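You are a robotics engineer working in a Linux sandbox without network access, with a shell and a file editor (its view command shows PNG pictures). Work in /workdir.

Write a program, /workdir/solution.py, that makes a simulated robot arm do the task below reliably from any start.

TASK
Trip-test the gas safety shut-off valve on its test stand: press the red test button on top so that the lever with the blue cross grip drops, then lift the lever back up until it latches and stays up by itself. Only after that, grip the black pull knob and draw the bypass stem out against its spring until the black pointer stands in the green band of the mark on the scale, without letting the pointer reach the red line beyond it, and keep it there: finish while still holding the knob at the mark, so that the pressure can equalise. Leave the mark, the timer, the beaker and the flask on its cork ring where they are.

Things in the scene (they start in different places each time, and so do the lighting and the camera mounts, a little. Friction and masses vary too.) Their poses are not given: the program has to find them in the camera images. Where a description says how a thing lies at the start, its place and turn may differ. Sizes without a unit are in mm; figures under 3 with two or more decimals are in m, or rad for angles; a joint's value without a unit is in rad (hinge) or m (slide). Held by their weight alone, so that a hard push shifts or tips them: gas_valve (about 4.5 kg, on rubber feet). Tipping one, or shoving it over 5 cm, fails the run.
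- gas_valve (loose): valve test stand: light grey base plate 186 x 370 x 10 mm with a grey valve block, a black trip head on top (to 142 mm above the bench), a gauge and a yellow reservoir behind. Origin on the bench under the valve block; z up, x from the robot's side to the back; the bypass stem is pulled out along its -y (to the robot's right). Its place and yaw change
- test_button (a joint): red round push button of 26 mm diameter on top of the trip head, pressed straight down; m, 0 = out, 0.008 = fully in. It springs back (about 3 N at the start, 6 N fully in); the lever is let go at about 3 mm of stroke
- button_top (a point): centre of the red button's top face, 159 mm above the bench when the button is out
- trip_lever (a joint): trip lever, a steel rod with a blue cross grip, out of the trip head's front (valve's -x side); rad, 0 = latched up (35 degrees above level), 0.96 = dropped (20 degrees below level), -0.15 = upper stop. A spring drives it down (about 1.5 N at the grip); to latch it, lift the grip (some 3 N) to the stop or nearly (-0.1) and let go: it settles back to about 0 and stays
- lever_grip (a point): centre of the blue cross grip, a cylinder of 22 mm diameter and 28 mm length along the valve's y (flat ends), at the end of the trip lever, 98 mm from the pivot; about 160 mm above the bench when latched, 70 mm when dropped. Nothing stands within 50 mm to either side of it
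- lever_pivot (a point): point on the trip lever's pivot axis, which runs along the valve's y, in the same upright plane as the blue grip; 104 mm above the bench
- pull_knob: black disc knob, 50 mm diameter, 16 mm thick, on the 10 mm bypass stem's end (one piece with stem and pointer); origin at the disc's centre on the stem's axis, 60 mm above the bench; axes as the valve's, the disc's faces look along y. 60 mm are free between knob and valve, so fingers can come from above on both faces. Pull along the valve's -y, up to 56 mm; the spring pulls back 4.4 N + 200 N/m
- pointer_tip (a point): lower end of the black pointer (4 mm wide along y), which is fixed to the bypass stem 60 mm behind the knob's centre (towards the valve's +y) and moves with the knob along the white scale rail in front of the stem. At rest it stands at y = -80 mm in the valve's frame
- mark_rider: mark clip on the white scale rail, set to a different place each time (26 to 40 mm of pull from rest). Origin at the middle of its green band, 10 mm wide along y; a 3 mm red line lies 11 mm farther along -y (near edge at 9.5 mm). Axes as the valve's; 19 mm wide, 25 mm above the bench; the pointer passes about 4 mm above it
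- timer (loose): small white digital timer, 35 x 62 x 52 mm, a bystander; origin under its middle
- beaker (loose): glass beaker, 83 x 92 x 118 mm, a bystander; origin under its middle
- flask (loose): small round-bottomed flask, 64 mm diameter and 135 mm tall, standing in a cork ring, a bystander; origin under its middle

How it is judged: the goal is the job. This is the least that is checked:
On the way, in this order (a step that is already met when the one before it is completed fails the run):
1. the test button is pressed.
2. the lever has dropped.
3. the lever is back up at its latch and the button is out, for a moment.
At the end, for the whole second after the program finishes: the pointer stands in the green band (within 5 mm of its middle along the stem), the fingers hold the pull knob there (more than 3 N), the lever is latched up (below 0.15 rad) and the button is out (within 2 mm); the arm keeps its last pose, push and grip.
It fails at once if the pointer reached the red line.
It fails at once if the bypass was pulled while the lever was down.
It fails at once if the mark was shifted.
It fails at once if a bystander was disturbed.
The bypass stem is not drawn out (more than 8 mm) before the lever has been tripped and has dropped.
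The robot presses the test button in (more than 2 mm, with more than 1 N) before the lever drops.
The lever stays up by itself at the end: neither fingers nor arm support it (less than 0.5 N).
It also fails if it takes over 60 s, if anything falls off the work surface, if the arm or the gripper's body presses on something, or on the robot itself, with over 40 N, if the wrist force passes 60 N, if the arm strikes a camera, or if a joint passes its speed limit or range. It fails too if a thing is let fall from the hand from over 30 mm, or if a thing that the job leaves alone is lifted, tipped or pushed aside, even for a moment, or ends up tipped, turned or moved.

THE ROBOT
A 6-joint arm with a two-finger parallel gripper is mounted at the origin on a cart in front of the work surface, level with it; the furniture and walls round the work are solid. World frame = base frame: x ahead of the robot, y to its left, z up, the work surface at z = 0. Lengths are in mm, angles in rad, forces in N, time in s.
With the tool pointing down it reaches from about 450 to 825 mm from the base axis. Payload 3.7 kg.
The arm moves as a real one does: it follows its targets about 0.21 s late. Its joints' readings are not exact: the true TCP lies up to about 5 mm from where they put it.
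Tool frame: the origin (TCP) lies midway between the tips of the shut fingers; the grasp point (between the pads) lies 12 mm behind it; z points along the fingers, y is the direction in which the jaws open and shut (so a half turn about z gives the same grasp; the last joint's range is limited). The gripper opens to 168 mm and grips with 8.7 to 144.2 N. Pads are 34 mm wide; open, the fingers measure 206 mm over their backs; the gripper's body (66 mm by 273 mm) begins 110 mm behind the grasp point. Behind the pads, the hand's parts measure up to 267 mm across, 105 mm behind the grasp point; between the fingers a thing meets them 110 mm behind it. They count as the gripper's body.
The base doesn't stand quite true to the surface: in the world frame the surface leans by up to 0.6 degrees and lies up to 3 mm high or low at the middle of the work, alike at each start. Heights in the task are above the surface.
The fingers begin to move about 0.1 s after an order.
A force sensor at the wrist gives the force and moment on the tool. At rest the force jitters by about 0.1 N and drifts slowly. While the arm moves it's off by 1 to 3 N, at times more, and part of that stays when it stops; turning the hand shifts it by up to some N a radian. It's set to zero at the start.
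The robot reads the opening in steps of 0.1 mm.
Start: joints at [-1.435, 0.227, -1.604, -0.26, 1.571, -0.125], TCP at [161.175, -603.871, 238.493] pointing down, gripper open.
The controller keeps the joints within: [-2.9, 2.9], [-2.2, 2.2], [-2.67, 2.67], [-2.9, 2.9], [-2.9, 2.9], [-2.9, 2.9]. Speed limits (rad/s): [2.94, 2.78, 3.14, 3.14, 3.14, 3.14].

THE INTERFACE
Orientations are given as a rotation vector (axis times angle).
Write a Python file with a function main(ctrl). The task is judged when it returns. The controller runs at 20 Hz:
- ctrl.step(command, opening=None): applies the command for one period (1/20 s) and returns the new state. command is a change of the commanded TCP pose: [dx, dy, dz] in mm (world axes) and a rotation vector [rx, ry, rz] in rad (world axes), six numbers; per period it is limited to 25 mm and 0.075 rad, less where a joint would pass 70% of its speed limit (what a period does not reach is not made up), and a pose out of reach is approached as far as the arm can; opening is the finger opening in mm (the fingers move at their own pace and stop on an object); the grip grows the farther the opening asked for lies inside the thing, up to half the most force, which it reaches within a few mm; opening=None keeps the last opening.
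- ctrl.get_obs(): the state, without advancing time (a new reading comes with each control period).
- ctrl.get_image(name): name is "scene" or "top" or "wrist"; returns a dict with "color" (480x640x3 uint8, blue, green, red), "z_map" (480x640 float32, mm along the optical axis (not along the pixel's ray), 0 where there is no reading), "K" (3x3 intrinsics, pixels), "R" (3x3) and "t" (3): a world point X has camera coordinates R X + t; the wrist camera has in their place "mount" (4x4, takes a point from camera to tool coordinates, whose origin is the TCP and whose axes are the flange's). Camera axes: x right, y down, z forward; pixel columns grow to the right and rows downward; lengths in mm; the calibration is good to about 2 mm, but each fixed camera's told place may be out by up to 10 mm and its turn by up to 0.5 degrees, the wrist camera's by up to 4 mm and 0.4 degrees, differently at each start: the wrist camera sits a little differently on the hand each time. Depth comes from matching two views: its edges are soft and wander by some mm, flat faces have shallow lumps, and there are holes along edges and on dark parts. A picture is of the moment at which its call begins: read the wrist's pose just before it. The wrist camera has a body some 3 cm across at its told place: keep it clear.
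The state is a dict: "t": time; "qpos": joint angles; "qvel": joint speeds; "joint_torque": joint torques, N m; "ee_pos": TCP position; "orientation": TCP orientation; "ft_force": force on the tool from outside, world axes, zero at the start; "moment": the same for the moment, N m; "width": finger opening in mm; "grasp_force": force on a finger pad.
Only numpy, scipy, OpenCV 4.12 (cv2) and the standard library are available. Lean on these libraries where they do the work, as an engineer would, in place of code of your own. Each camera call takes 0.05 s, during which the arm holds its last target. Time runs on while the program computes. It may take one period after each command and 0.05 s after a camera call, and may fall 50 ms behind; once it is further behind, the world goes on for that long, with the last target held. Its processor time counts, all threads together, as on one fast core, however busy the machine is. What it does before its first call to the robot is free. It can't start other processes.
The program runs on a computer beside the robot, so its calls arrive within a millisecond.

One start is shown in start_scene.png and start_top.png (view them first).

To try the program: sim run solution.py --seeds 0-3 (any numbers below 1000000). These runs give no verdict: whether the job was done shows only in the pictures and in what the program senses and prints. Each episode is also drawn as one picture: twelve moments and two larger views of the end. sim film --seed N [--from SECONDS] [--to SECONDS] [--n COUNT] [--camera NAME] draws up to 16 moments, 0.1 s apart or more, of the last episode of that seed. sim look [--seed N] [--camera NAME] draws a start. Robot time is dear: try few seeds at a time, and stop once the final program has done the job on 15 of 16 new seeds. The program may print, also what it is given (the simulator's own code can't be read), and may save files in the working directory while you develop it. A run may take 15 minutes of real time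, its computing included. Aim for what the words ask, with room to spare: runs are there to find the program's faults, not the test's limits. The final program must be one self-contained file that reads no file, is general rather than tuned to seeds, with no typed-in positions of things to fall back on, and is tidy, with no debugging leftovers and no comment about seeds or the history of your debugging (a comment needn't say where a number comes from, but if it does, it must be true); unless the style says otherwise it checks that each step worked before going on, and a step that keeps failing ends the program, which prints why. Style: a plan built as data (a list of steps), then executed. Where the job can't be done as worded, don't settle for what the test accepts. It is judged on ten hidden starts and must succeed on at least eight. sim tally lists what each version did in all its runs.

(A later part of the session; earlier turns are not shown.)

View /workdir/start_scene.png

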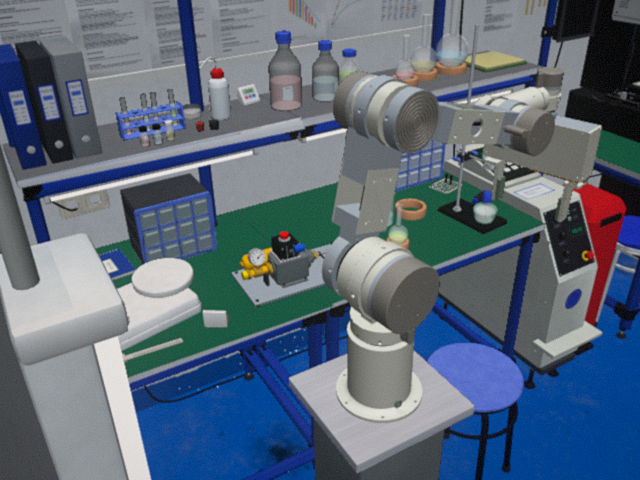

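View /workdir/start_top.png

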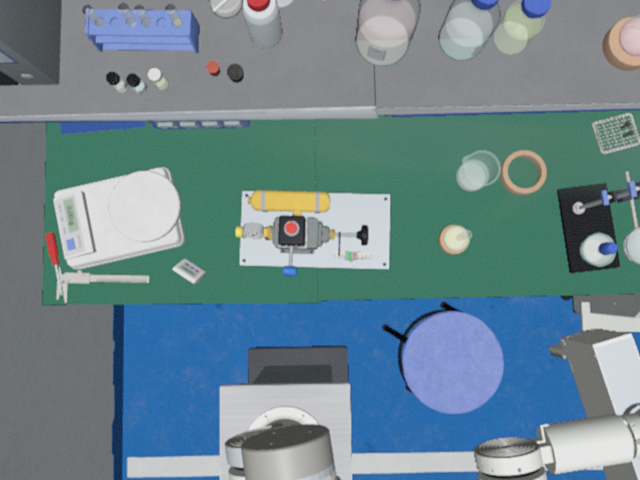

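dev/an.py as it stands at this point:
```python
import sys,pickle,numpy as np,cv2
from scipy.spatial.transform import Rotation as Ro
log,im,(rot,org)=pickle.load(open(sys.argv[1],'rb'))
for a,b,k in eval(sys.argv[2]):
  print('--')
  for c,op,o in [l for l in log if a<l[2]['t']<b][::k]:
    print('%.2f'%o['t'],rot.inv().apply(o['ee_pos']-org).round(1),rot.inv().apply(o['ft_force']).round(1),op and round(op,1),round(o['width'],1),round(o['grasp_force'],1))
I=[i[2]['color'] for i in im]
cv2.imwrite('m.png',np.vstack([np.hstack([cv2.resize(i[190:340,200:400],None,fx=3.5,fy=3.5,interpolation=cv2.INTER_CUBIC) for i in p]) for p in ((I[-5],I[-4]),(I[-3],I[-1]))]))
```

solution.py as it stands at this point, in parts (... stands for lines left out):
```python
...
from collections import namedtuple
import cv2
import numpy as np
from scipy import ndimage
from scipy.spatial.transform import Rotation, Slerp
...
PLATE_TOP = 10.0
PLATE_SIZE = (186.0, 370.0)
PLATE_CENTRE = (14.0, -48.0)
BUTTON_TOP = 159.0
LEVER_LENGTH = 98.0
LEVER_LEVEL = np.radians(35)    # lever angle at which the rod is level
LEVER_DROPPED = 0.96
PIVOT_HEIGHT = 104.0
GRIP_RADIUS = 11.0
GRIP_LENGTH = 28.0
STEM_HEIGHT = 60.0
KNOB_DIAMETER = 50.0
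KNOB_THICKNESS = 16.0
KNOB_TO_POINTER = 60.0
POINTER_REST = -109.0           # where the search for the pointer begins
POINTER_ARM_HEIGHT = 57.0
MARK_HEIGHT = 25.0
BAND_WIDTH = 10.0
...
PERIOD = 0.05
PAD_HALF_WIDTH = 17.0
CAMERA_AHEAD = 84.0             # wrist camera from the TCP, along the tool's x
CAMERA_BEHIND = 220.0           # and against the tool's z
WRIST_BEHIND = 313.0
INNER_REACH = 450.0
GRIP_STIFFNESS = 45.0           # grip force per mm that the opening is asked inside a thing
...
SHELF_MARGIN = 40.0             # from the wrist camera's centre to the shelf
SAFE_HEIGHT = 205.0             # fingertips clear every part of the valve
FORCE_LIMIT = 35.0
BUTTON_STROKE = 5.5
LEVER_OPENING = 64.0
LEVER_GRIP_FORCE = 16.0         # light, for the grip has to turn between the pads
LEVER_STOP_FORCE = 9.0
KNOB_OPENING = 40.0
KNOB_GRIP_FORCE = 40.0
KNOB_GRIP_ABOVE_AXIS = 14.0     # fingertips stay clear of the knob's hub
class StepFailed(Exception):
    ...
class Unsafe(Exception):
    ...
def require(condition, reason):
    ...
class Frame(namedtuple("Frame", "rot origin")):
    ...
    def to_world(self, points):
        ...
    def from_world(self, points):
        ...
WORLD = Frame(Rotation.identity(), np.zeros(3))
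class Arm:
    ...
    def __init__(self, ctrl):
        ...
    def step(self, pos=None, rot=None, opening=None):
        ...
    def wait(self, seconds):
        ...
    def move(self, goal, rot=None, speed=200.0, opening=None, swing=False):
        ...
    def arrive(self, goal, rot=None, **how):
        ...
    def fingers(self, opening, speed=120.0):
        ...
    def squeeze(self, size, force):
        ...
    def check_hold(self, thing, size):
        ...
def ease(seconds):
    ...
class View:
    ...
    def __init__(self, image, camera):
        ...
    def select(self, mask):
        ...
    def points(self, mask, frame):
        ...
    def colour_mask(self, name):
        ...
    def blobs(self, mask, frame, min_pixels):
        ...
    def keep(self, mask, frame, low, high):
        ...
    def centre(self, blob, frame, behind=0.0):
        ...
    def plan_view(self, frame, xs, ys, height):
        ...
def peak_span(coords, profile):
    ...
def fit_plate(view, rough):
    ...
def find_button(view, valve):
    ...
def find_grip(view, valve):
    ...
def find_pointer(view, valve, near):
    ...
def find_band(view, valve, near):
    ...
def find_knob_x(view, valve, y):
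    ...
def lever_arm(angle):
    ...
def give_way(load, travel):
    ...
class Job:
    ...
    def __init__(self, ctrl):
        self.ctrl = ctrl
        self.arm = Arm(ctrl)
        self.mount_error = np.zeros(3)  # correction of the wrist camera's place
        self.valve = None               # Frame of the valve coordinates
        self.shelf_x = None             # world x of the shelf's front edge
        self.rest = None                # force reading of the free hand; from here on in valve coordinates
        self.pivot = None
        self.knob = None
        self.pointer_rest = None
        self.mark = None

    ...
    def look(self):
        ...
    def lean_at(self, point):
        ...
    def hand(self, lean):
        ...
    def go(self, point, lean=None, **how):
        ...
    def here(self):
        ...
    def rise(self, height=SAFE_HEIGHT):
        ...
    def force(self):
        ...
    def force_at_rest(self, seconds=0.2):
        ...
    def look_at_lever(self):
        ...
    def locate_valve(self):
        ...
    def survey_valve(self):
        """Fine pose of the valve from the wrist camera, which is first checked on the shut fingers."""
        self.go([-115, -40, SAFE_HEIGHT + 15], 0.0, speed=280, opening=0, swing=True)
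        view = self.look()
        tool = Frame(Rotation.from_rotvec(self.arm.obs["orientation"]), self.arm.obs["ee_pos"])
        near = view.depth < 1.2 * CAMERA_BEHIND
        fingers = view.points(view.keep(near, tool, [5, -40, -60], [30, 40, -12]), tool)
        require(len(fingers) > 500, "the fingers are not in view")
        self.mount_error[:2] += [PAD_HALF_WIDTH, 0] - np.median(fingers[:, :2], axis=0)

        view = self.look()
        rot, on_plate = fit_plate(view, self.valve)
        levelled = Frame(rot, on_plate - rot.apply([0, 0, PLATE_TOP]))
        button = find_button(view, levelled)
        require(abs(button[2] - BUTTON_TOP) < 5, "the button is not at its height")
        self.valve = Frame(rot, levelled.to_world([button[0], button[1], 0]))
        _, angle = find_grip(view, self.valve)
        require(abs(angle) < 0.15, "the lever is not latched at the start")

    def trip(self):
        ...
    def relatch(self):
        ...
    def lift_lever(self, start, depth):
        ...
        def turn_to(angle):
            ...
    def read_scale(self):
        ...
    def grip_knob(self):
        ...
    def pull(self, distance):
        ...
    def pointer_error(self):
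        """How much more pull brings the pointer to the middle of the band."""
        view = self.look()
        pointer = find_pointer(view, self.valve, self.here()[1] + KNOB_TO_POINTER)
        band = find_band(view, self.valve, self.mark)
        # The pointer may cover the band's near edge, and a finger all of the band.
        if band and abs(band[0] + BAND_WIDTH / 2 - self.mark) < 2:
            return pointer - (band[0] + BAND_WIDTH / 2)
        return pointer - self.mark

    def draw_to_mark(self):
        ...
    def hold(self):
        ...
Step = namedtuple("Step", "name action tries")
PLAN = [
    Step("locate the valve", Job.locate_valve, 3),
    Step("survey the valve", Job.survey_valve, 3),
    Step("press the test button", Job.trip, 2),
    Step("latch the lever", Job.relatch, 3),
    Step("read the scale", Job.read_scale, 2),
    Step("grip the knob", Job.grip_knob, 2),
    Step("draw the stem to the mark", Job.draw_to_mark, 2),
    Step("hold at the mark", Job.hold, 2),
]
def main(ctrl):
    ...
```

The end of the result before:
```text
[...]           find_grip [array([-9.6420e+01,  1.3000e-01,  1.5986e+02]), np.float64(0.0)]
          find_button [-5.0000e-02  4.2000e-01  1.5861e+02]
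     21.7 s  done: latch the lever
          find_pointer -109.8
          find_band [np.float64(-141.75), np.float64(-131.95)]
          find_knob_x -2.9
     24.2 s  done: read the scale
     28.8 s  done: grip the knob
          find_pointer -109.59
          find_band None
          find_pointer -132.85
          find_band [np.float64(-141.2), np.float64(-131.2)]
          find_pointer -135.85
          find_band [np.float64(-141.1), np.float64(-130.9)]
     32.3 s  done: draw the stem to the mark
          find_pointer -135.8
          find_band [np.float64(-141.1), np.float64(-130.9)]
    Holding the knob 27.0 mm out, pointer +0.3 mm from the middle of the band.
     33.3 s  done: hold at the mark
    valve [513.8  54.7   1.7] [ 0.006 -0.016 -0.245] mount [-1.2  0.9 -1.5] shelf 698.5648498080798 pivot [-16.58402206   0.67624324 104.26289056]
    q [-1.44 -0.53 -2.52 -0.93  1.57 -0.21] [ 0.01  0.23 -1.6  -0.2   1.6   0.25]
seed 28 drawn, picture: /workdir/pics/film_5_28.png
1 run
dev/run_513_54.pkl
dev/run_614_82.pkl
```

```bash
cd /workdir; python3 dev/an.py dev/run_513_54.pkl "[(17,20.3,2)]"; python3 dev/an.py dev/run_614_82.pkl "[(7.2,9,3),(14.6,21.3,2),(28.5,34,5)]"
```

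View /workdir/m.png

View /workdir/pics/film_4_1.png

```text
--
17.03 [-97.3   0.5 147.9] [-0.  -1.3 -2.1] None 27.9 12.7
17.13 [-95.5   0.6 150.5] [ 0.9 -1.  -3.7] None 27.9 12.6
17.23 [-94.3   0.5 152. ] [-0.7  0.2 -3.6] None 27.9 12.6
17.33 [-93.4   0.5 153.1] [-2.5 -0.5 -2.1] None 27.9 12.6
17.43 [-92.7   0.6 154. ] [-3.7 -1.3 -0.9] None 27.9 12.7
17.53 [-92.2   0.6 154.6] [-3.8 -1.2 -1. ] None 27.9 12.6
17.63 [-91.8   0.6 155.1] [-3.3 -1.1 -1.1] None 27.9 12.7
17.73 [-91.2   0.6 155.8] [-4.  -1.2 -0.7] None 27.9 12.7
17.83 [-90.5   0.6 156.5] [-4.4 -1.3 -0.3] None 27.9 12.7
17.93 [-89.8   0.6 157.2] [-4.3 -1.4 -0.1] None 27.9 12.7
18.03 [-89.2   0.6 157.9] [-4.2 -1.3 -0.2] None 27.9 12.7
18.13 [-88.5   0.6 158.6] [-3.8 -1.1 -0.3] None 27.9 12.7
18.23 [-87.8   0.6 159.4] [-3.3 -1.  -0.8] None 27.9 12.7
18.33 [-87.1   0.6 160.1] [-3.3 -1.3 -1.1] None 27.9 12.7
18.43 [-86.4   0.6 160.7] [-3.3 -1.4 -1.2] None 27.9 12.7
18.53 [-86.    0.6 161.2] [-4.3 -0.3 -4.1] None 27.9 12.6
18.63 [-85.7   0.6 161.5] [-6.1  0.  -4.9] None 27.9 12.6
18.73 [-85.6   0.6 161.5] [-8.   0.1 -3.9] None 27.9 12.6
18.83 [-85.8   0.6 161.2] [-10.2   0.1   3.2] None 27.9 12.6
18.93 [-86.3   0.6 160.6] [-10.   -0.1   9.6] None 27.9 12.6
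19.03 [-87.7   0.5 159.1] [-1.2  1.6  1.5] None 27.9 12.6
19.13 [-90.1   0.5 156.6] [ 4.1  2.6 -2.9] None 27.9 12.6
19.23 [-92.5   0.5 154.1] [ 6.6  1.9 -5.3] None 27.9 12.6
19.33 [-94.    0.5 152.5] [ 5.3  1.6 -4.3] None 27.9 12.6
19.43 [-94.6   0.5 151.7] [ 4.4  1.5 -3. ] None 27.9 12.6
19.53 [-94.9   0.5 151.4] [ 5.4  1.5 -3.6] 35.0 27.9 12.6
19.63 [-95.5   0.4 150.9] [ 0.  -0.1 -0.1] 49.8 32.4 0.0
19.73 [-95.7   0.5 150.8] [-0.1  0.1  0.1] 62.0 43.8 0.0
19.83 [-95.8   0.5 150.8] [0.1 0.  0.1] None 57.5 0.0
19.93 [-95.8   0.5 150.7] [ 0.2 -0.   0.1] None 63.2 0.0
20.03 [-95.9   0.5 150.7] [0.  0.  0.1] None 63.9 0.0
20.13 [-95.8   0.6 150.7] [0.1 0.1 0.1] None 63.9 0.0
20.23 [-95.8   0.6 150.8] [0.2 0.1 0. ] None 63.9 0.0
--
7.22 [  8.1   0.6 166.7] [ 0.3  0.9 -0. ] None 0.4 0.0
7.38 [  8.1   0.6 165.5] [0.1 1.1 0.3] None 0.4 0.0
7.53 [  8.1   0.6 164.3] [0.  1.2 0.1] None 0.4 0.0
7.67 [  8.1   0.6 163.1] [0.3 0.8 0.2] None 0.4 0.0
7.83 [  8.3   0.5 162.2] [-2.1  2.1  4.4] None 0.4 1.8
7.97 [  8.2   0.5 161.1] [-1.4  1.6  4.2] None 0.4 1.9
8.12 [  8.2   0.5 159.8] [-0.3  1.3  3.4] None 0.4 1.4
8.28 [  7.7   0.6 157.4] [-0.1  1.3  0.2] None 0.4 0.1
8.43 [  7.9   0.6 156.6] [-2.3  1.6  5.1] None 0.4 2.5
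8.57 [  7.9   0.5 156.4] [-2.5  2.5  5.3] None 0.4 2.5
8.72 [  7.9   0.5 156.4] [-2.5  2.7  5.3] None 0.4 2.5
8.88 [  7.9   0.5 156.4] [-2.6  2.7  5.4] None 0.4 2.5
--
14.62 [-107.9    0.6   55.9] [ 0.5  1.3 -0.1] 33.9 35.0 0.0
14.72 [-107.9    0.6   55.9] [ 0.5  1.3 -0.1] 31.3 34.2 0.0
14.82 [-107.9    0.6   55.9] [0.5 1.1 0. ] 28.8 32.0 0.0
14.93 [-107.9    0.4   56. ] [ 1.  -1.5 -0.1] 27.6 29.5 1.2
15.03 [-108.    -0.3   56. ] [ 1.7 -4.9 -0.7] None 28.0 5.7
15.12 [-108.    -0.3   56. ] [ 1.7 -4.7 -0.8] None 27.9 13.0
15.22 [-108.    -0.3   56. ] [ 1.7 -4.6 -0.9] None 27.9 13.0
15.32 [-108.    -0.3   56. ] [ 1.8 -4.7 -0.8] None 27.9 13.0
15.43 [-108.    -0.3   56. ] [ 1.8 -4.7 -0.4] None 27.9 13.0
15.53 [-108.    -0.3   56. ] [ 4.4 -5.   0.4] None 27.9 13.0
15.62 [-108.1   -0.3   56.3] [ 4.9 -6.  -1.1] None 27.9 13.1
15.72 [-108.5   -0.3   57.3] [ 5.2 -5.9 -1.6] None 27.9 13.0
15.82 [-109.2   -0.3   59.1] [ 4.8 -4.7 -1.8] None 27.9 12.8
15.93 [-110.    -0.3   61.3] [ 4.4 -4.  -1.7] None 27.9 12.8
16.02 [-110.9   -0.3   64. ] [ 3.6 -3.2 -1.9] None 27.9 12.8
16.12 [-111.8   -0.3   67.1] [ 3.6 -3.1 -2.4] None 27.9 12.8
16.23 [-112.7   -0.3   70.6] [ 5.8 -3.1 -1.7] None 27.9 12.9
16.32 [-113.6   -0.3   74.5] [ 6.2 -3.  -1.8] None 27.9 12.8
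16.43 [-114.4   -0.2   78.7] [ 4.7 -3.3 -2.3] None 27.9 12.8
16.52 [-115.    -0.2   83.1] [ 2.8 -2.9 -3.1] None 27.9 12.8
16.62 [-115.3   -0.2   87.8] [ 1.  -2.8 -2.8] None 27.9 12.9
16.73 [-115.2   -0.2   92.9] [-2.5 -1.7 -3. ] None 27.9 12.9
16.82 [-114.8   -0.2   98.3] [-5.  -0.9 -3. ] None 27.9 12.9
16.93 [-114.    -0.2  103.6] [-3.9 -0.8 -2.9] None 27.9 12.9
17.02 [-1.131e+02 -1.000e-01  1.088e+02] [-4.4  0.4 -3.5] None 27.9 12.9
17.12 [-1.118e+02 -1.000e-01  1.139e+02] [-4.8  1.9 -4.1] None 27.9 12.9
17.23 [-1.103e+02 -1.000e-01  1.189e+02] [-4.1  2.1 -5.5] None 27.9 13.0
17.32 [-1.085e+02 -1.000e-01  1.239e+02] [-5.6  1.9 -3.4] None 27.9 13.0
17.43 [-1.064e+02 -1.000e-01  1.287e+02] [-5.6  2.5 -2.3] None 27.9 13.0
17.52 [-104.3   -0.   133.1] [-4.1  2.7 -1.2] None 27.9 13.0
17.62 [-102.1   -0.   137.2] [-3.9  3.2 -1.1] None 27.9 13.0
17.73 [-99.9   0.  140.9] [-3.2  3.6 -0.7] None 27.9 13.0
17.82 [-9.780e+01  1.000e-01  1.443e+02] [-3.2  2.7 -0.4] None 27.9 13.0
17.93 [-9.580e+01  1.000e-01  1.471e+02] [-1.8  3.  -0. ] None 27.9 13.0
18.02 [-9.410e+01  1.000e-01  1.496e+02] [ 0.3  3.  -3.4] None 27.9 13.0
18.12 [-9.270e+01  1.000e-01  1.516e+02] [ 2.1  2.9 -4.8] None 27.9 12.9
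18.23 [-9.150e+01  1.000e-01  1.533e+02] [ 1.3  3.5 -4.2] None 27.9 12.9
18.32 [-9.09e+01  1.00e-01  1.54e+02] [-1.5  4.5 -2.2] None 27.9 12.9
18.43 [-9.060e+01  1.000e-01  1.542e+02] [-4.6  5.2 -0.1] None 27.9 12.8
18.52 [-9.030e+01  1.000e-01  1.546e+02] [-4.5  5.2 -0.1] None 27.9 12.8
18.62 [-8.970e+01  1.000e-01  1.553e+02] [-3.9  4.7 -0.9] None 27.9 12.8
18.73 [-8.91e+01  1.00e-01  1.56e+02] [-3.3  4.4 -1. ] None 27.9 12.8
18.82 [-8.840e+01  1.000e-01  1.567e+02] [-3.   4.5 -1.2] None 27.9 12.8
18.93 [-8.770e+01  1.000e-01  1.575e+02] [-3.5  4.6 -0.6] None 27.9 12.8
19.02 [-8.710e+01  1.000e-01  1.582e+02] [-3.8  4.5 -0.4] None 27.9 12.8
19.12 [-8.640e+01  1.000e-01  1.589e+02] [-3.9  4.2 -0.9] None 27.9 12.8
19.23 [-8.570e+01  1.000e-01  1.596e+02] [-3.5  4.2 -0.5] None 27.9 12.8
19.32 [-8.53e+01  1.00e-01  1.60e+02] [-4.9  4.  -3. ] None 27.9 12.8
19.43 [-8.510e+01  1.000e-01  1.602e+02] [-7.1  4.2 -3. ] None 27.9 12.8
19.52 [-8.480e+01  1.000e-01  1.605e+02] [-9.4  4.1 -3.6] None 27.9 12.8
19.62 [-8.470e+01  1.000e-01  1.605e+02] [-11.3   4.4  -2.4] None 27.9 12.8
19.73 [-8.490e+01  1.000e-01  1.602e+02] [-13.1   4.6   3.9] None 27.9 12.8
19.82 [-85.5   0.2 159.7] [-8.   2.8  7.2] None 27.9 12.9
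19.93 [-86.7   0.2 158.6] [ 2.7  1.4 -1.6] None 27.9 12.9
20.02 [-8.92e+01  1.00e-01  1.56e+02] [ 5.8  1.3 -5.1] None 27.9 12.9
20.12 [-9.160e+01  1.000e-01  1.535e+02] [ 6.4  1.6 -5.1] None 27.9 12.8
20.23 [-9.290e+01  1.000e-01  1.519e+02] [ 5.4  2.  -3.7] None 27.9 12.8
20.32 [-9.360e+01  1.000e-01  1.511e+02] [ 4.8  1.5 -3.4] None 27.9 12.9
20.43 [-9.380e+01  1.000e-01  1.508e+02] [ 5.8  1.3 -3.7] 35.0 27.9 12.9
20.52 [-9.420e+01  1.000e-01  1.505e+02] [ 0.6  1.2 -0. ] 49.8 32.4 0.0
20.62 [-9.430e+01  1.000e-01  1.505e+02] [ 0.4  0.9 -0. ] 62.0 43.8 0.0
20.73 [-94.3   0.  150.5] [0.5 0.9 0.1] None 57.5 0.0
20.82 [-9.430e+01  1.000e-01  1.505e+02] [0.5 1.  0.2] None 63.2 0.0
20.93 [-94.3   0.2 150.5] [0.5 0.9 0.1] None 63.9 0.0
21.02 [-94.3   0.2 150.4] [0.6 1.  0.1] None 63.9 0.0
21.12 [-94.3   0.2 150.5] [ 0.5  1.1 -0.1] None 63.9 0.0
21.23 [-95.    0.4 150.8] [ 0.1  1.  -1.6] None 63.9 0.0
--
28.52 [ -12.6 -170.8   70.1] [0.3 1.1 0.3] None 23.1 0.0
28.77 [ -12.6 -170.8   70.1] [0.2 1.  0.3] 19.1 22.2 0.0
29.02 [ -12.6 -170.8   70.1] [0.  3.2 0.8] None 16.1 1.1
29.27 [ -12.6 -170.7   70.1] [-1.2  2.2  1.1] None 15.8 26.0
29.52 [ -12.6 -170.7   70.1] [-1.3  2.4  1.2] None 15.6 35.2
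29.82 [ -12.6 -170.7   70.1] [-1.2  2.3  1.1] None 15.6 35.2
30.07 [ -12.5 -170.9   70.1] [-7.3  5.8  4.7] None 15.6 35.3
30.32 [ -12.5 -173.7   70.1] [-5.2  6.4  2.9] None 15.6 35.4
30.57 [ -12.6 -178.3   70.2] [-2.8  7.1  1.4] None 15.6 35.5
30.82 [ -12.5 -183.9   70.2] [-3.4  8.2  2. ] None 15.6 35.5
31.07 [ -12.5 -189.4   70.2] [-3.2  9.3  2.3] None 15.6 35.6
31.32 [ -12.5 -193.6   70.2] [-3.3 10.3  2.4] None 15.6 35.7
31.57 [ -12.5 -195.6   70.3] [-2.  10.3  1.5] None 15.6 35.7
31.82 [ -12.5 -195.8   70.3] [-1.9 10.5  1.6] None 15.6 35.7
32.08 [ -12.5 -195.8   70.3] [-1.7 10.6  1.5] None 15.6 35.7
32.38 [ -12.5 -196.    70.3] [-1.5 11.   1.2] None 15.6 35.7
32.62 [ -12.5 -198.5   70.3] [-2.2 11.2  1.8] None 15.6 35.8
32.88 [ -12.5 -200.7   70.3] [-1.8 11.6  2.1] None 15.6 35.8
33.12 [ -12.5 -201.    70.3] [-1.8 11.6  1.9] None 15.6 35.8
33.38 [ -12.5 -201.    70.3] [-1.8 11.6  1.8] None 15.6 35.8
33.67 [ -12.5 -201.    70.3] [-1.6 11.6  1.8] None 15.6 35.8
33.92 [ -12.5 -201.    70.3] [-1.6 11.7  1.7] None 15.6 35.8
```

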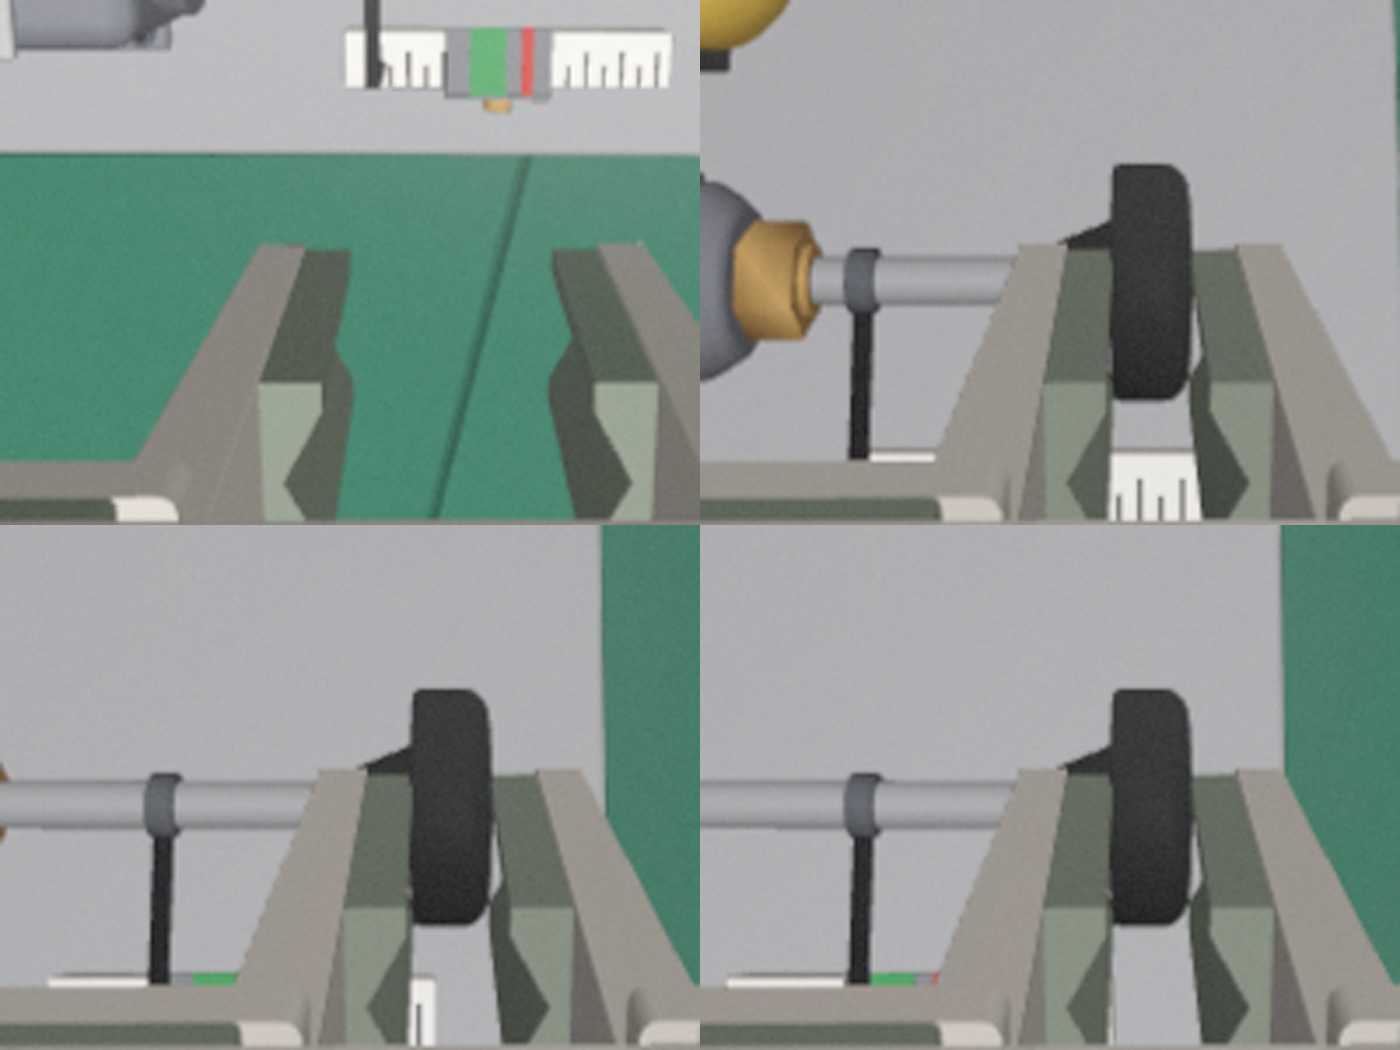

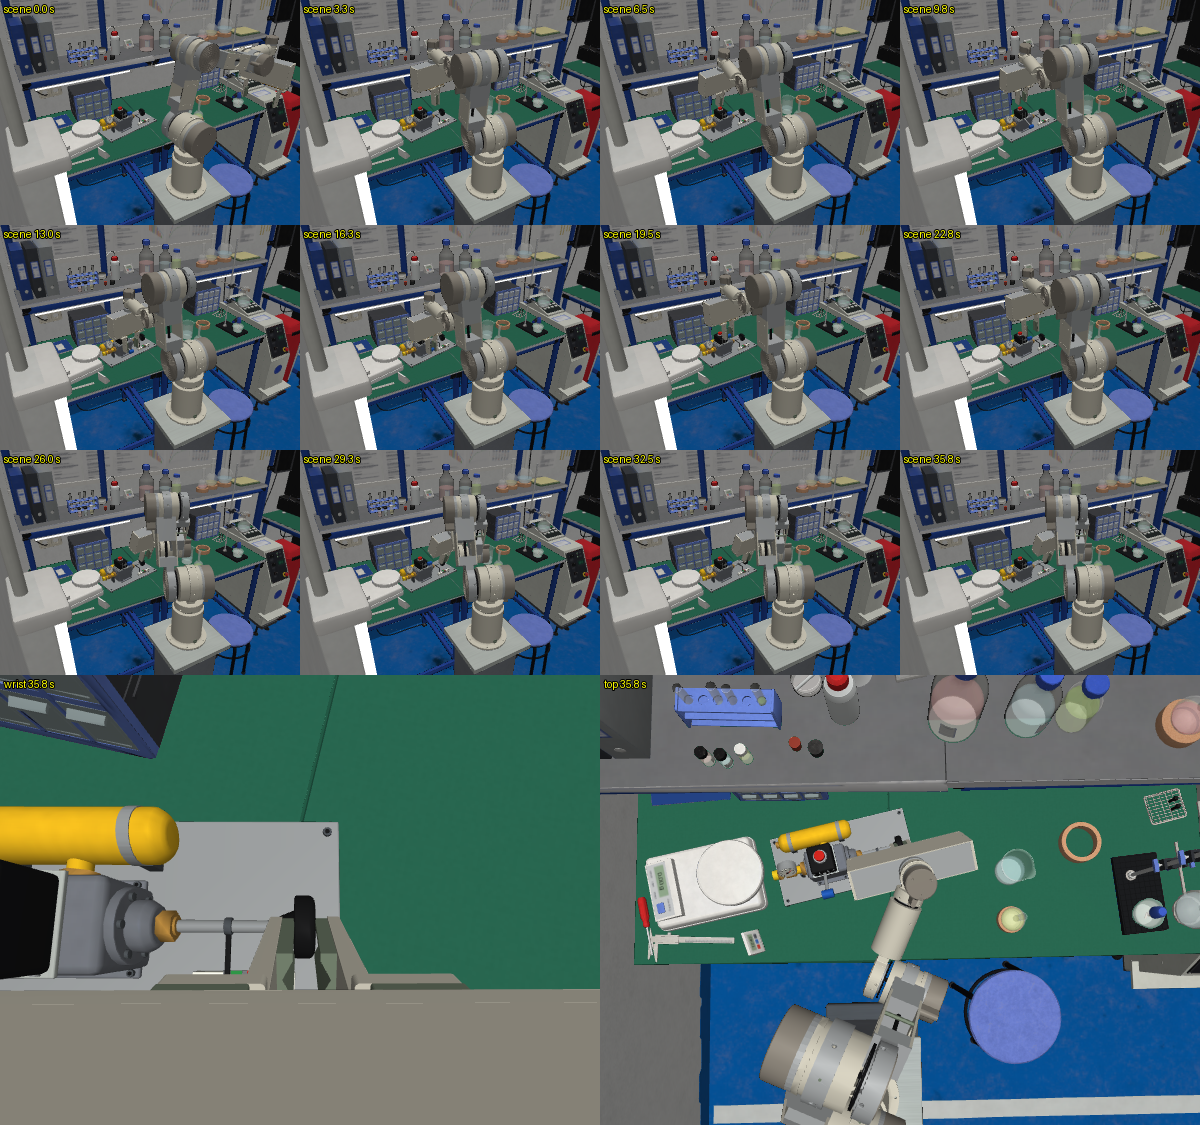

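```bash
cd /workdir; python3 - <<'E'
s=open('solution.py').read()
a='''        self.rest = None                # force reading of the free hand; from here on in valve coordinates
        self.pivot = None
        self.knob = None
        self.pointer_rest = None
        self.mark = None
'''
b='''        # In valve coordinates:
        self.rest = None                # force reading of the hand just before it grips
        self.pivot = None               # the lever's pivot
        self.knob = None                # the knob's centre at rest
        self.pointer_rest = None        # y of the pointer at rest
        self.mark = None                # y of the middle of the green band
'''
assert a in s
s=s.replace(a,b)
s=s.replace('"""Fine pose of the valve from the wrist camera, which is first checked on the shut fingers."""','"""Calibrate the wrist camera on the shut fingers, then find the valve\'s fine pose."""')
s=s.replace('''        # The pointer may cover the band's near edge, and a finger all of the band.''','''        # The pointer may cover the band's near edge, and the hand all of the band.''')
open('solution.py','w').write(s)
E
sim run solution.py --seeds 100-105 | grep -v "done:"
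```

```text
seed 100: ran (35.21 s, 0.06 s of it while the program computed)
  peaks (forces smoothed over 0.04 s; joint_speed as a share of its limit): {'wrist_N': 15.81, 'joint_speed': 0.26}
  printed:
    Holding the knob 39.8 mm out, pointer +0.3 mm from the middle of the band.
seed 101: ran (35.37 s, 0.07 s of it while the program computed)
  peaks (forces smoothed over 0.04 s; joint_speed as a share of its limit): {'wrist_N': 13.9, 'joint_speed': 0.24}
  printed:
    Holding the knob 30.5 mm out, pointer +0.2 mm from the middle of the band.
seed 102: ran (34.71 s, 0.06 s of it while the program computed)
  peaks (forces smoothed over 0.04 s; joint_speed as a share of its limit): {'wrist_N': 14.09, 'joint_speed': 0.23}
  printed:
    Holding the knob 35.9 mm out, pointer +0.2 mm from the middle of the band.
seed 103: ran (35.86 s, 0.06 s of it while the program computed)
  peaks (forces smoothed over 0.04 s; joint_speed as a share of its limit): {'wrist_N': 13.78, 'joint_speed': 0.22}
  printed:
    Holding the knob 38.4 mm out, pointer +0.2 mm from the middle of the band.
seed 104: ran (35.0 s)
  peaks (forces smoothed over 0.04 s; joint_speed as a share of its limit): {'wrist_N': 15.61, 'joint_speed': 0.26}
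  printed:
    Holding the knob 31.6 mm out, pointer +0.3 mm from the middle of the band.
seed 105: ran (35.5 s)
  peaks (forces smoothed over 0.04 s; joint_speed as a share of its limit): {'wrist_N': 15.76, 'joint_speed': 0.23}
  printed:
    Holding the knob 31.7 mm out, pointer +0.3 mm from the middle of the band.
seed 100 drawn, picture: /workdir/pics/film_11_100.png
seed 101 drawn, picture: /workdir/pics/film_11_101.png
seed 102 drawn, picture: /workdir/pics/film_11_102.png
seed 103 drawn, picture: /workdir/pics/film_11_103.png
seed 104 drawn, picture: /workdir/pics/film_11_104.png
seed 105 drawn, picture: /workdir/pics/film_11_105.png
6 run
```

```bash
cd /workdir; cat > dev/mont.py <<'E'
import sys,glob,cv2,numpy as np
T=[]
for s in sys.argv[1:]:
    i=cv2.imread(glob.glob(f'pics/film_*_{s}.png')[-1])
    t=np.hstack([cv2.resize(i[885:995,190:350],(436,300),interpolation=cv2.INTER_CUBIC),cv2.resize(i[790:990,740:1100],(540,300))]);cv2.putText(t,s,(5,20),0,.7,(0,0,255),2);T.append(t)
cv2.imwrite('m.png',np.vstack([np.hstack(T[i:i+2]) for i in range(0,len(T),2)]))
E
python3 dev/mont.py 100 101 102 103 104 105
```

View /workdir/m.png

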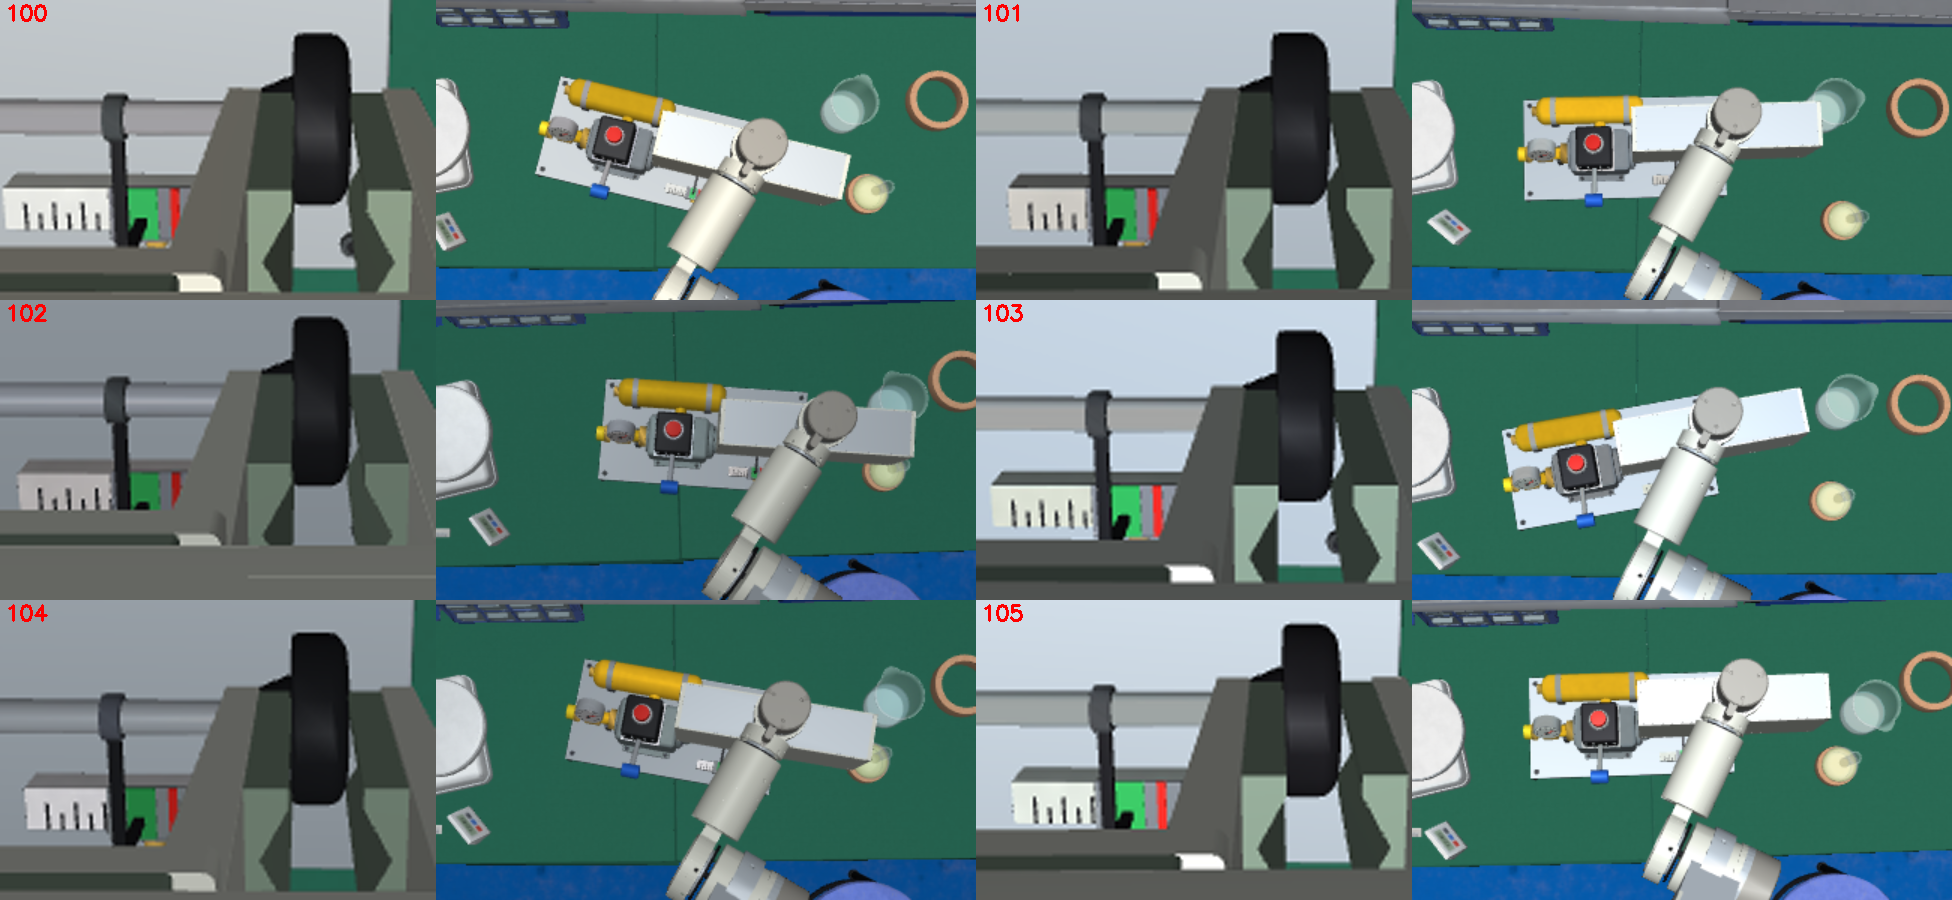

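```bash
cd /workdir; sim run solution.py --seeds 106-115 | grep -v -e "done:" -e drawn -e "printed:"; python3 dev/mont.py $(seq 106 115); sim tally solution.py
```

View /workdir/m.png

```text
seed 106: ran (35.81 s, 0.06 s of it while the program computed)
  peaks (forces smoothed over 0.04 s; joint_speed as a share of its limit): {'wrist_N': 15.27, 'joint_speed': 0.22}
    Holding the knob 39.8 mm out, pointer +0.2 mm from the middle of the band.
seed 107: ran (35.48 s, 0.07 s of it while the program computed)
  peaks (forces smoothed over 0.04 s; joint_speed as a share of its limit): {'wrist_N': 13.25, 'joint_speed': 0.23}
    Holding the knob 33.2 mm out, pointer +0.3 mm from the middle of the band.
seed 108: ran (34.85 s, 0.05 s of it while the program computed)
  peaks (forces smoothed over 0.04 s; joint_speed as a share of its limit): {'wrist_N': 14.6, 'joint_speed': 0.23}
    Holding the knob 29.5 mm out, pointer +0.2 mm from the middle of the band.
seed 109: ran (35.31 s, 0.06 s of it while the program computed)
  peaks (forces smoothed over 0.04 s; joint_speed as a share of its limit): {'wrist_N': 15.07, 'joint_speed': 0.26}
    Holding the knob 34.7 mm out, pointer +0.2 mm from the middle of the band.
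seed 110: ran (35.56 s, 0.06 s of it while the program computed)
  peaks (forces smoothed over 0.04 s; joint_speed as a share of its limit): {'wrist_N': 12.83, 'joint_speed': 0.22}
    Holding the knob 29.5 mm out, pointer +0.3 mm from the middle of the band.
seed 111: ran (35.7 s)
  peaks (forces smoothed over 0.04 s; joint_speed as a share of its limit): {'wrist_N': 13.52, 'joint_speed': 0.24}
    Holding the knob 37.0 mm out, pointer +0.3 mm from the middle of the band.
seed 112: ran (34.9 s)
  peaks (forces smoothed over 0.04 s; joint_speed as a share of its limit): {'wrist_N': 17.73, 'joint_speed': 0.28}
    Holding the knob 27.1 mm out, pointer +0.1 mm from the middle of the band.
seed 113: ran (35.15 s)
  peaks (forces smoothed over 0.04 s; joint_speed as a share of its limit): {'wrist_N': 14.11, 'joint_speed': 0.24}
    Holding the knob 33.0 mm out, pointer +0.3 mm from the middle of the band.
seed 114: ran (35.35 s)
  peaks (forces smoothed over 0.04 s; joint_speed as a share of its limit): {'wrist_N': 14.44, 'joint_speed': 0.23}
    Holding the knob 34.8 mm out, pointer +0.3 mm from the middle of the band.
seed 115: ran (34.75 s)
  peaks (forces smoothed over 0.04 s; joint_speed as a share of its limit): {'wrist_N': 14.86, 'joint_speed': 0.23}
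    Holding the knob 26.4 mm out, pointer +0.3 mm from the middle of the band.
10 run
version 1, dev/p0.py: 1 runs, on seeds 1; peak wrist force 0 N, highest fall 0 mm, largest shift of a thing to be left alone 0 mm
version 2, dev/p1.py: 1 runs, on seeds 3; peak wrist force 1 N, highest fall 0 mm, largest shift of a thing to be left alone 0 mm
version 3, dev/dbg.py: 1 runs, on seeds 3; peak wrist force 20 N, highest fall 0 mm, largest shift of a thing to be left alone 0 mm
version 4, dev/dbg.py: 2 runs, on seeds 1,28; peak wrist force 15 N, highest fall 0 mm, largest shift of a thing to be left alone 0 mm
version 5, solution.py as it stands: 16 runs, on seeds 100-115; peak wrist force 18 N, highest fall 0 mm, largest shift of a thing to be left alone 0 mm
```

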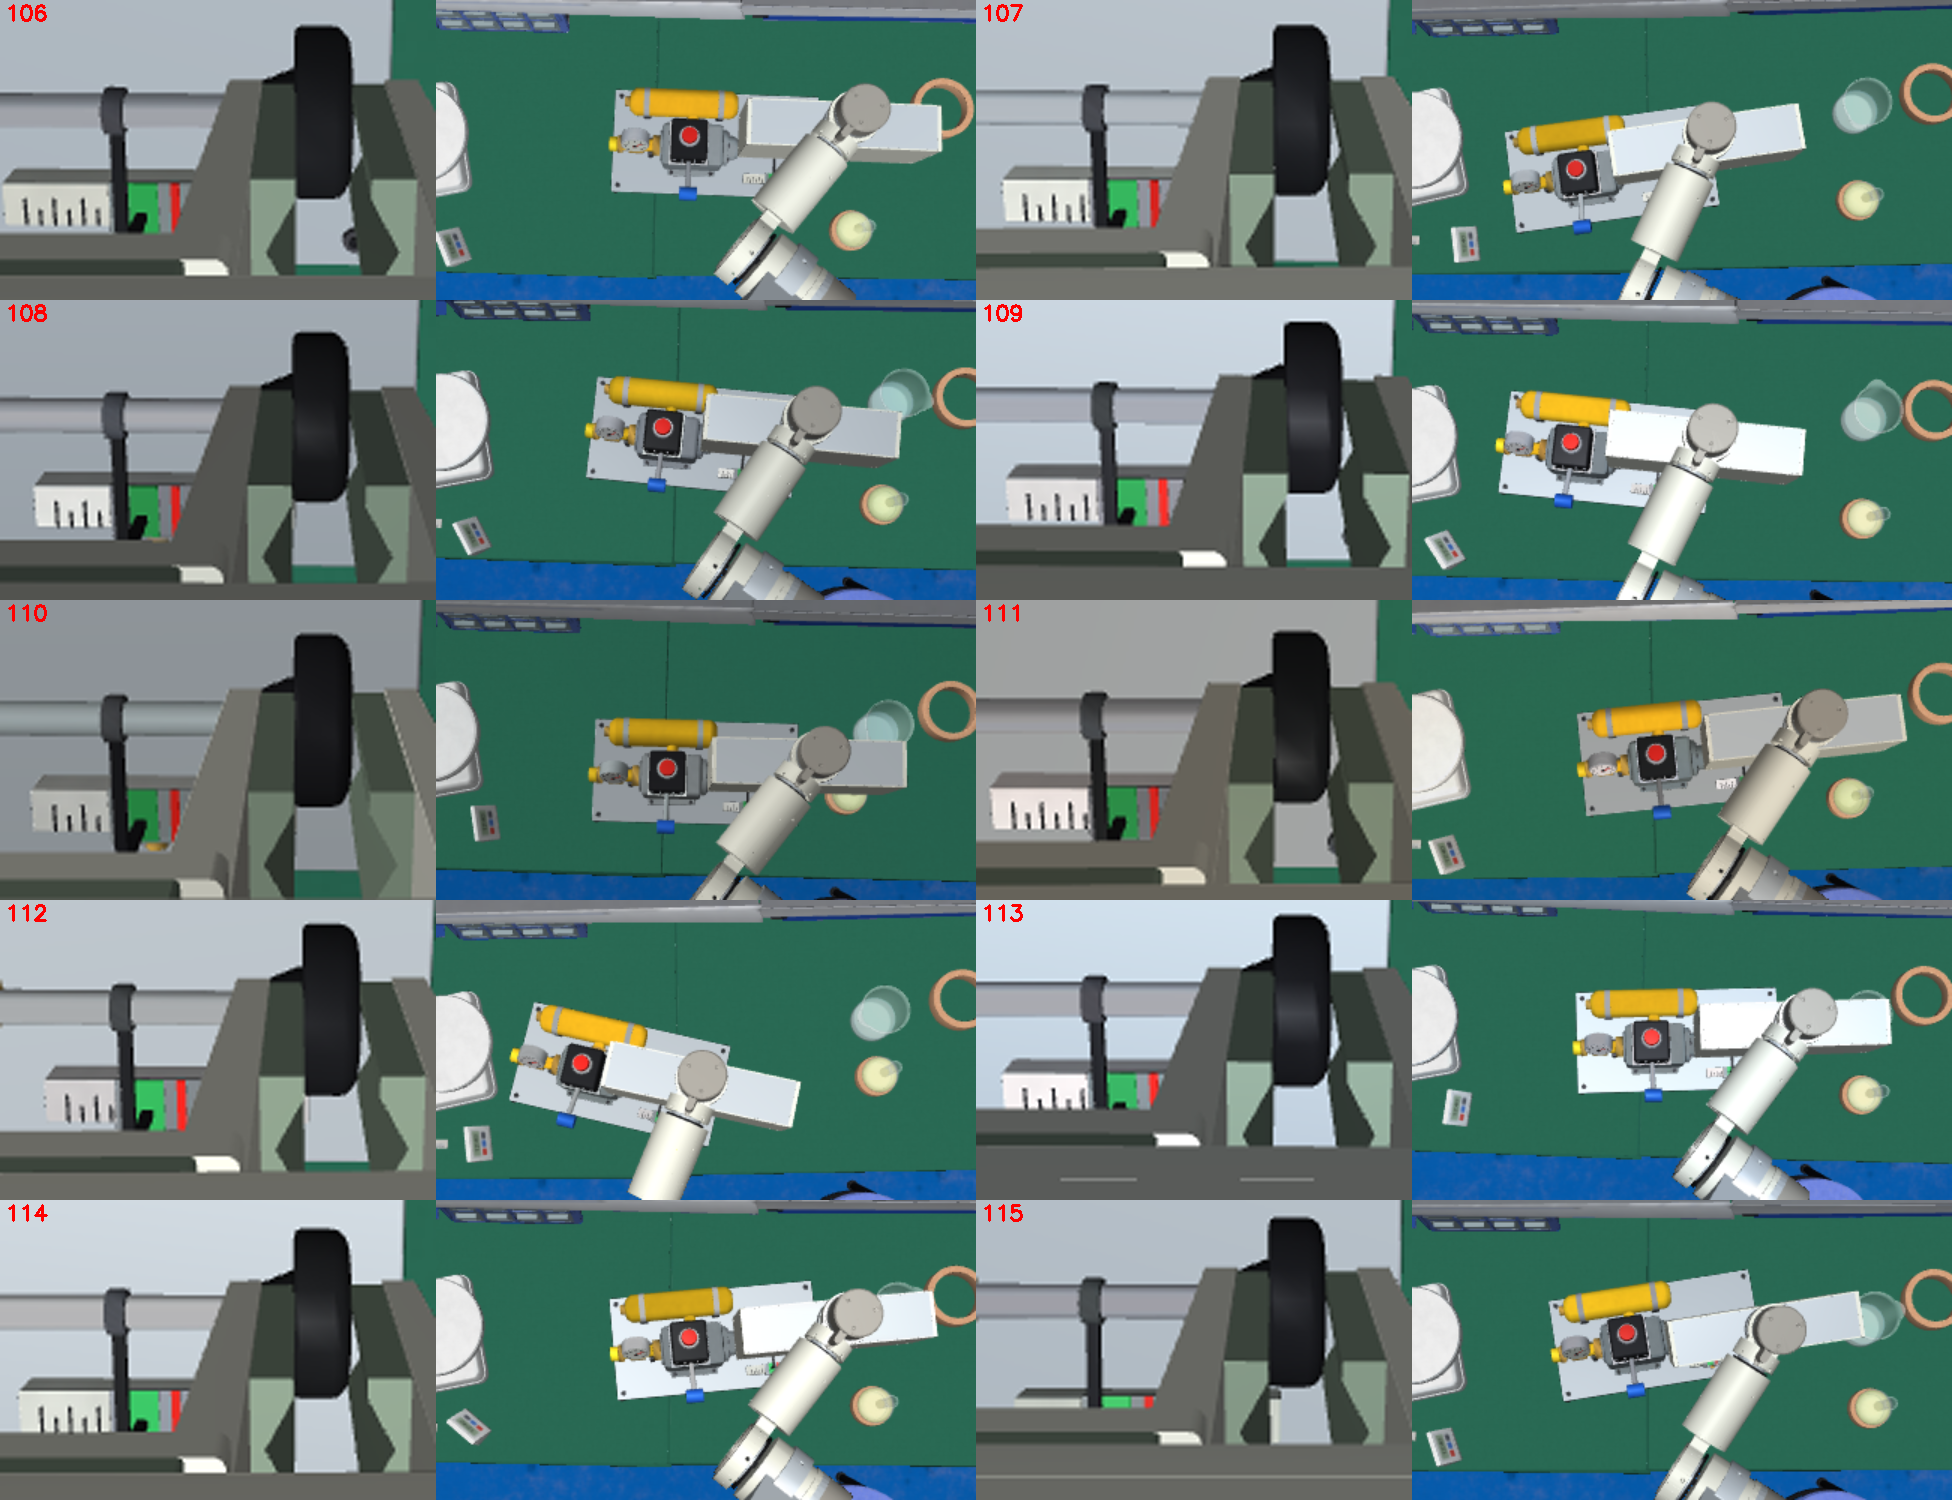

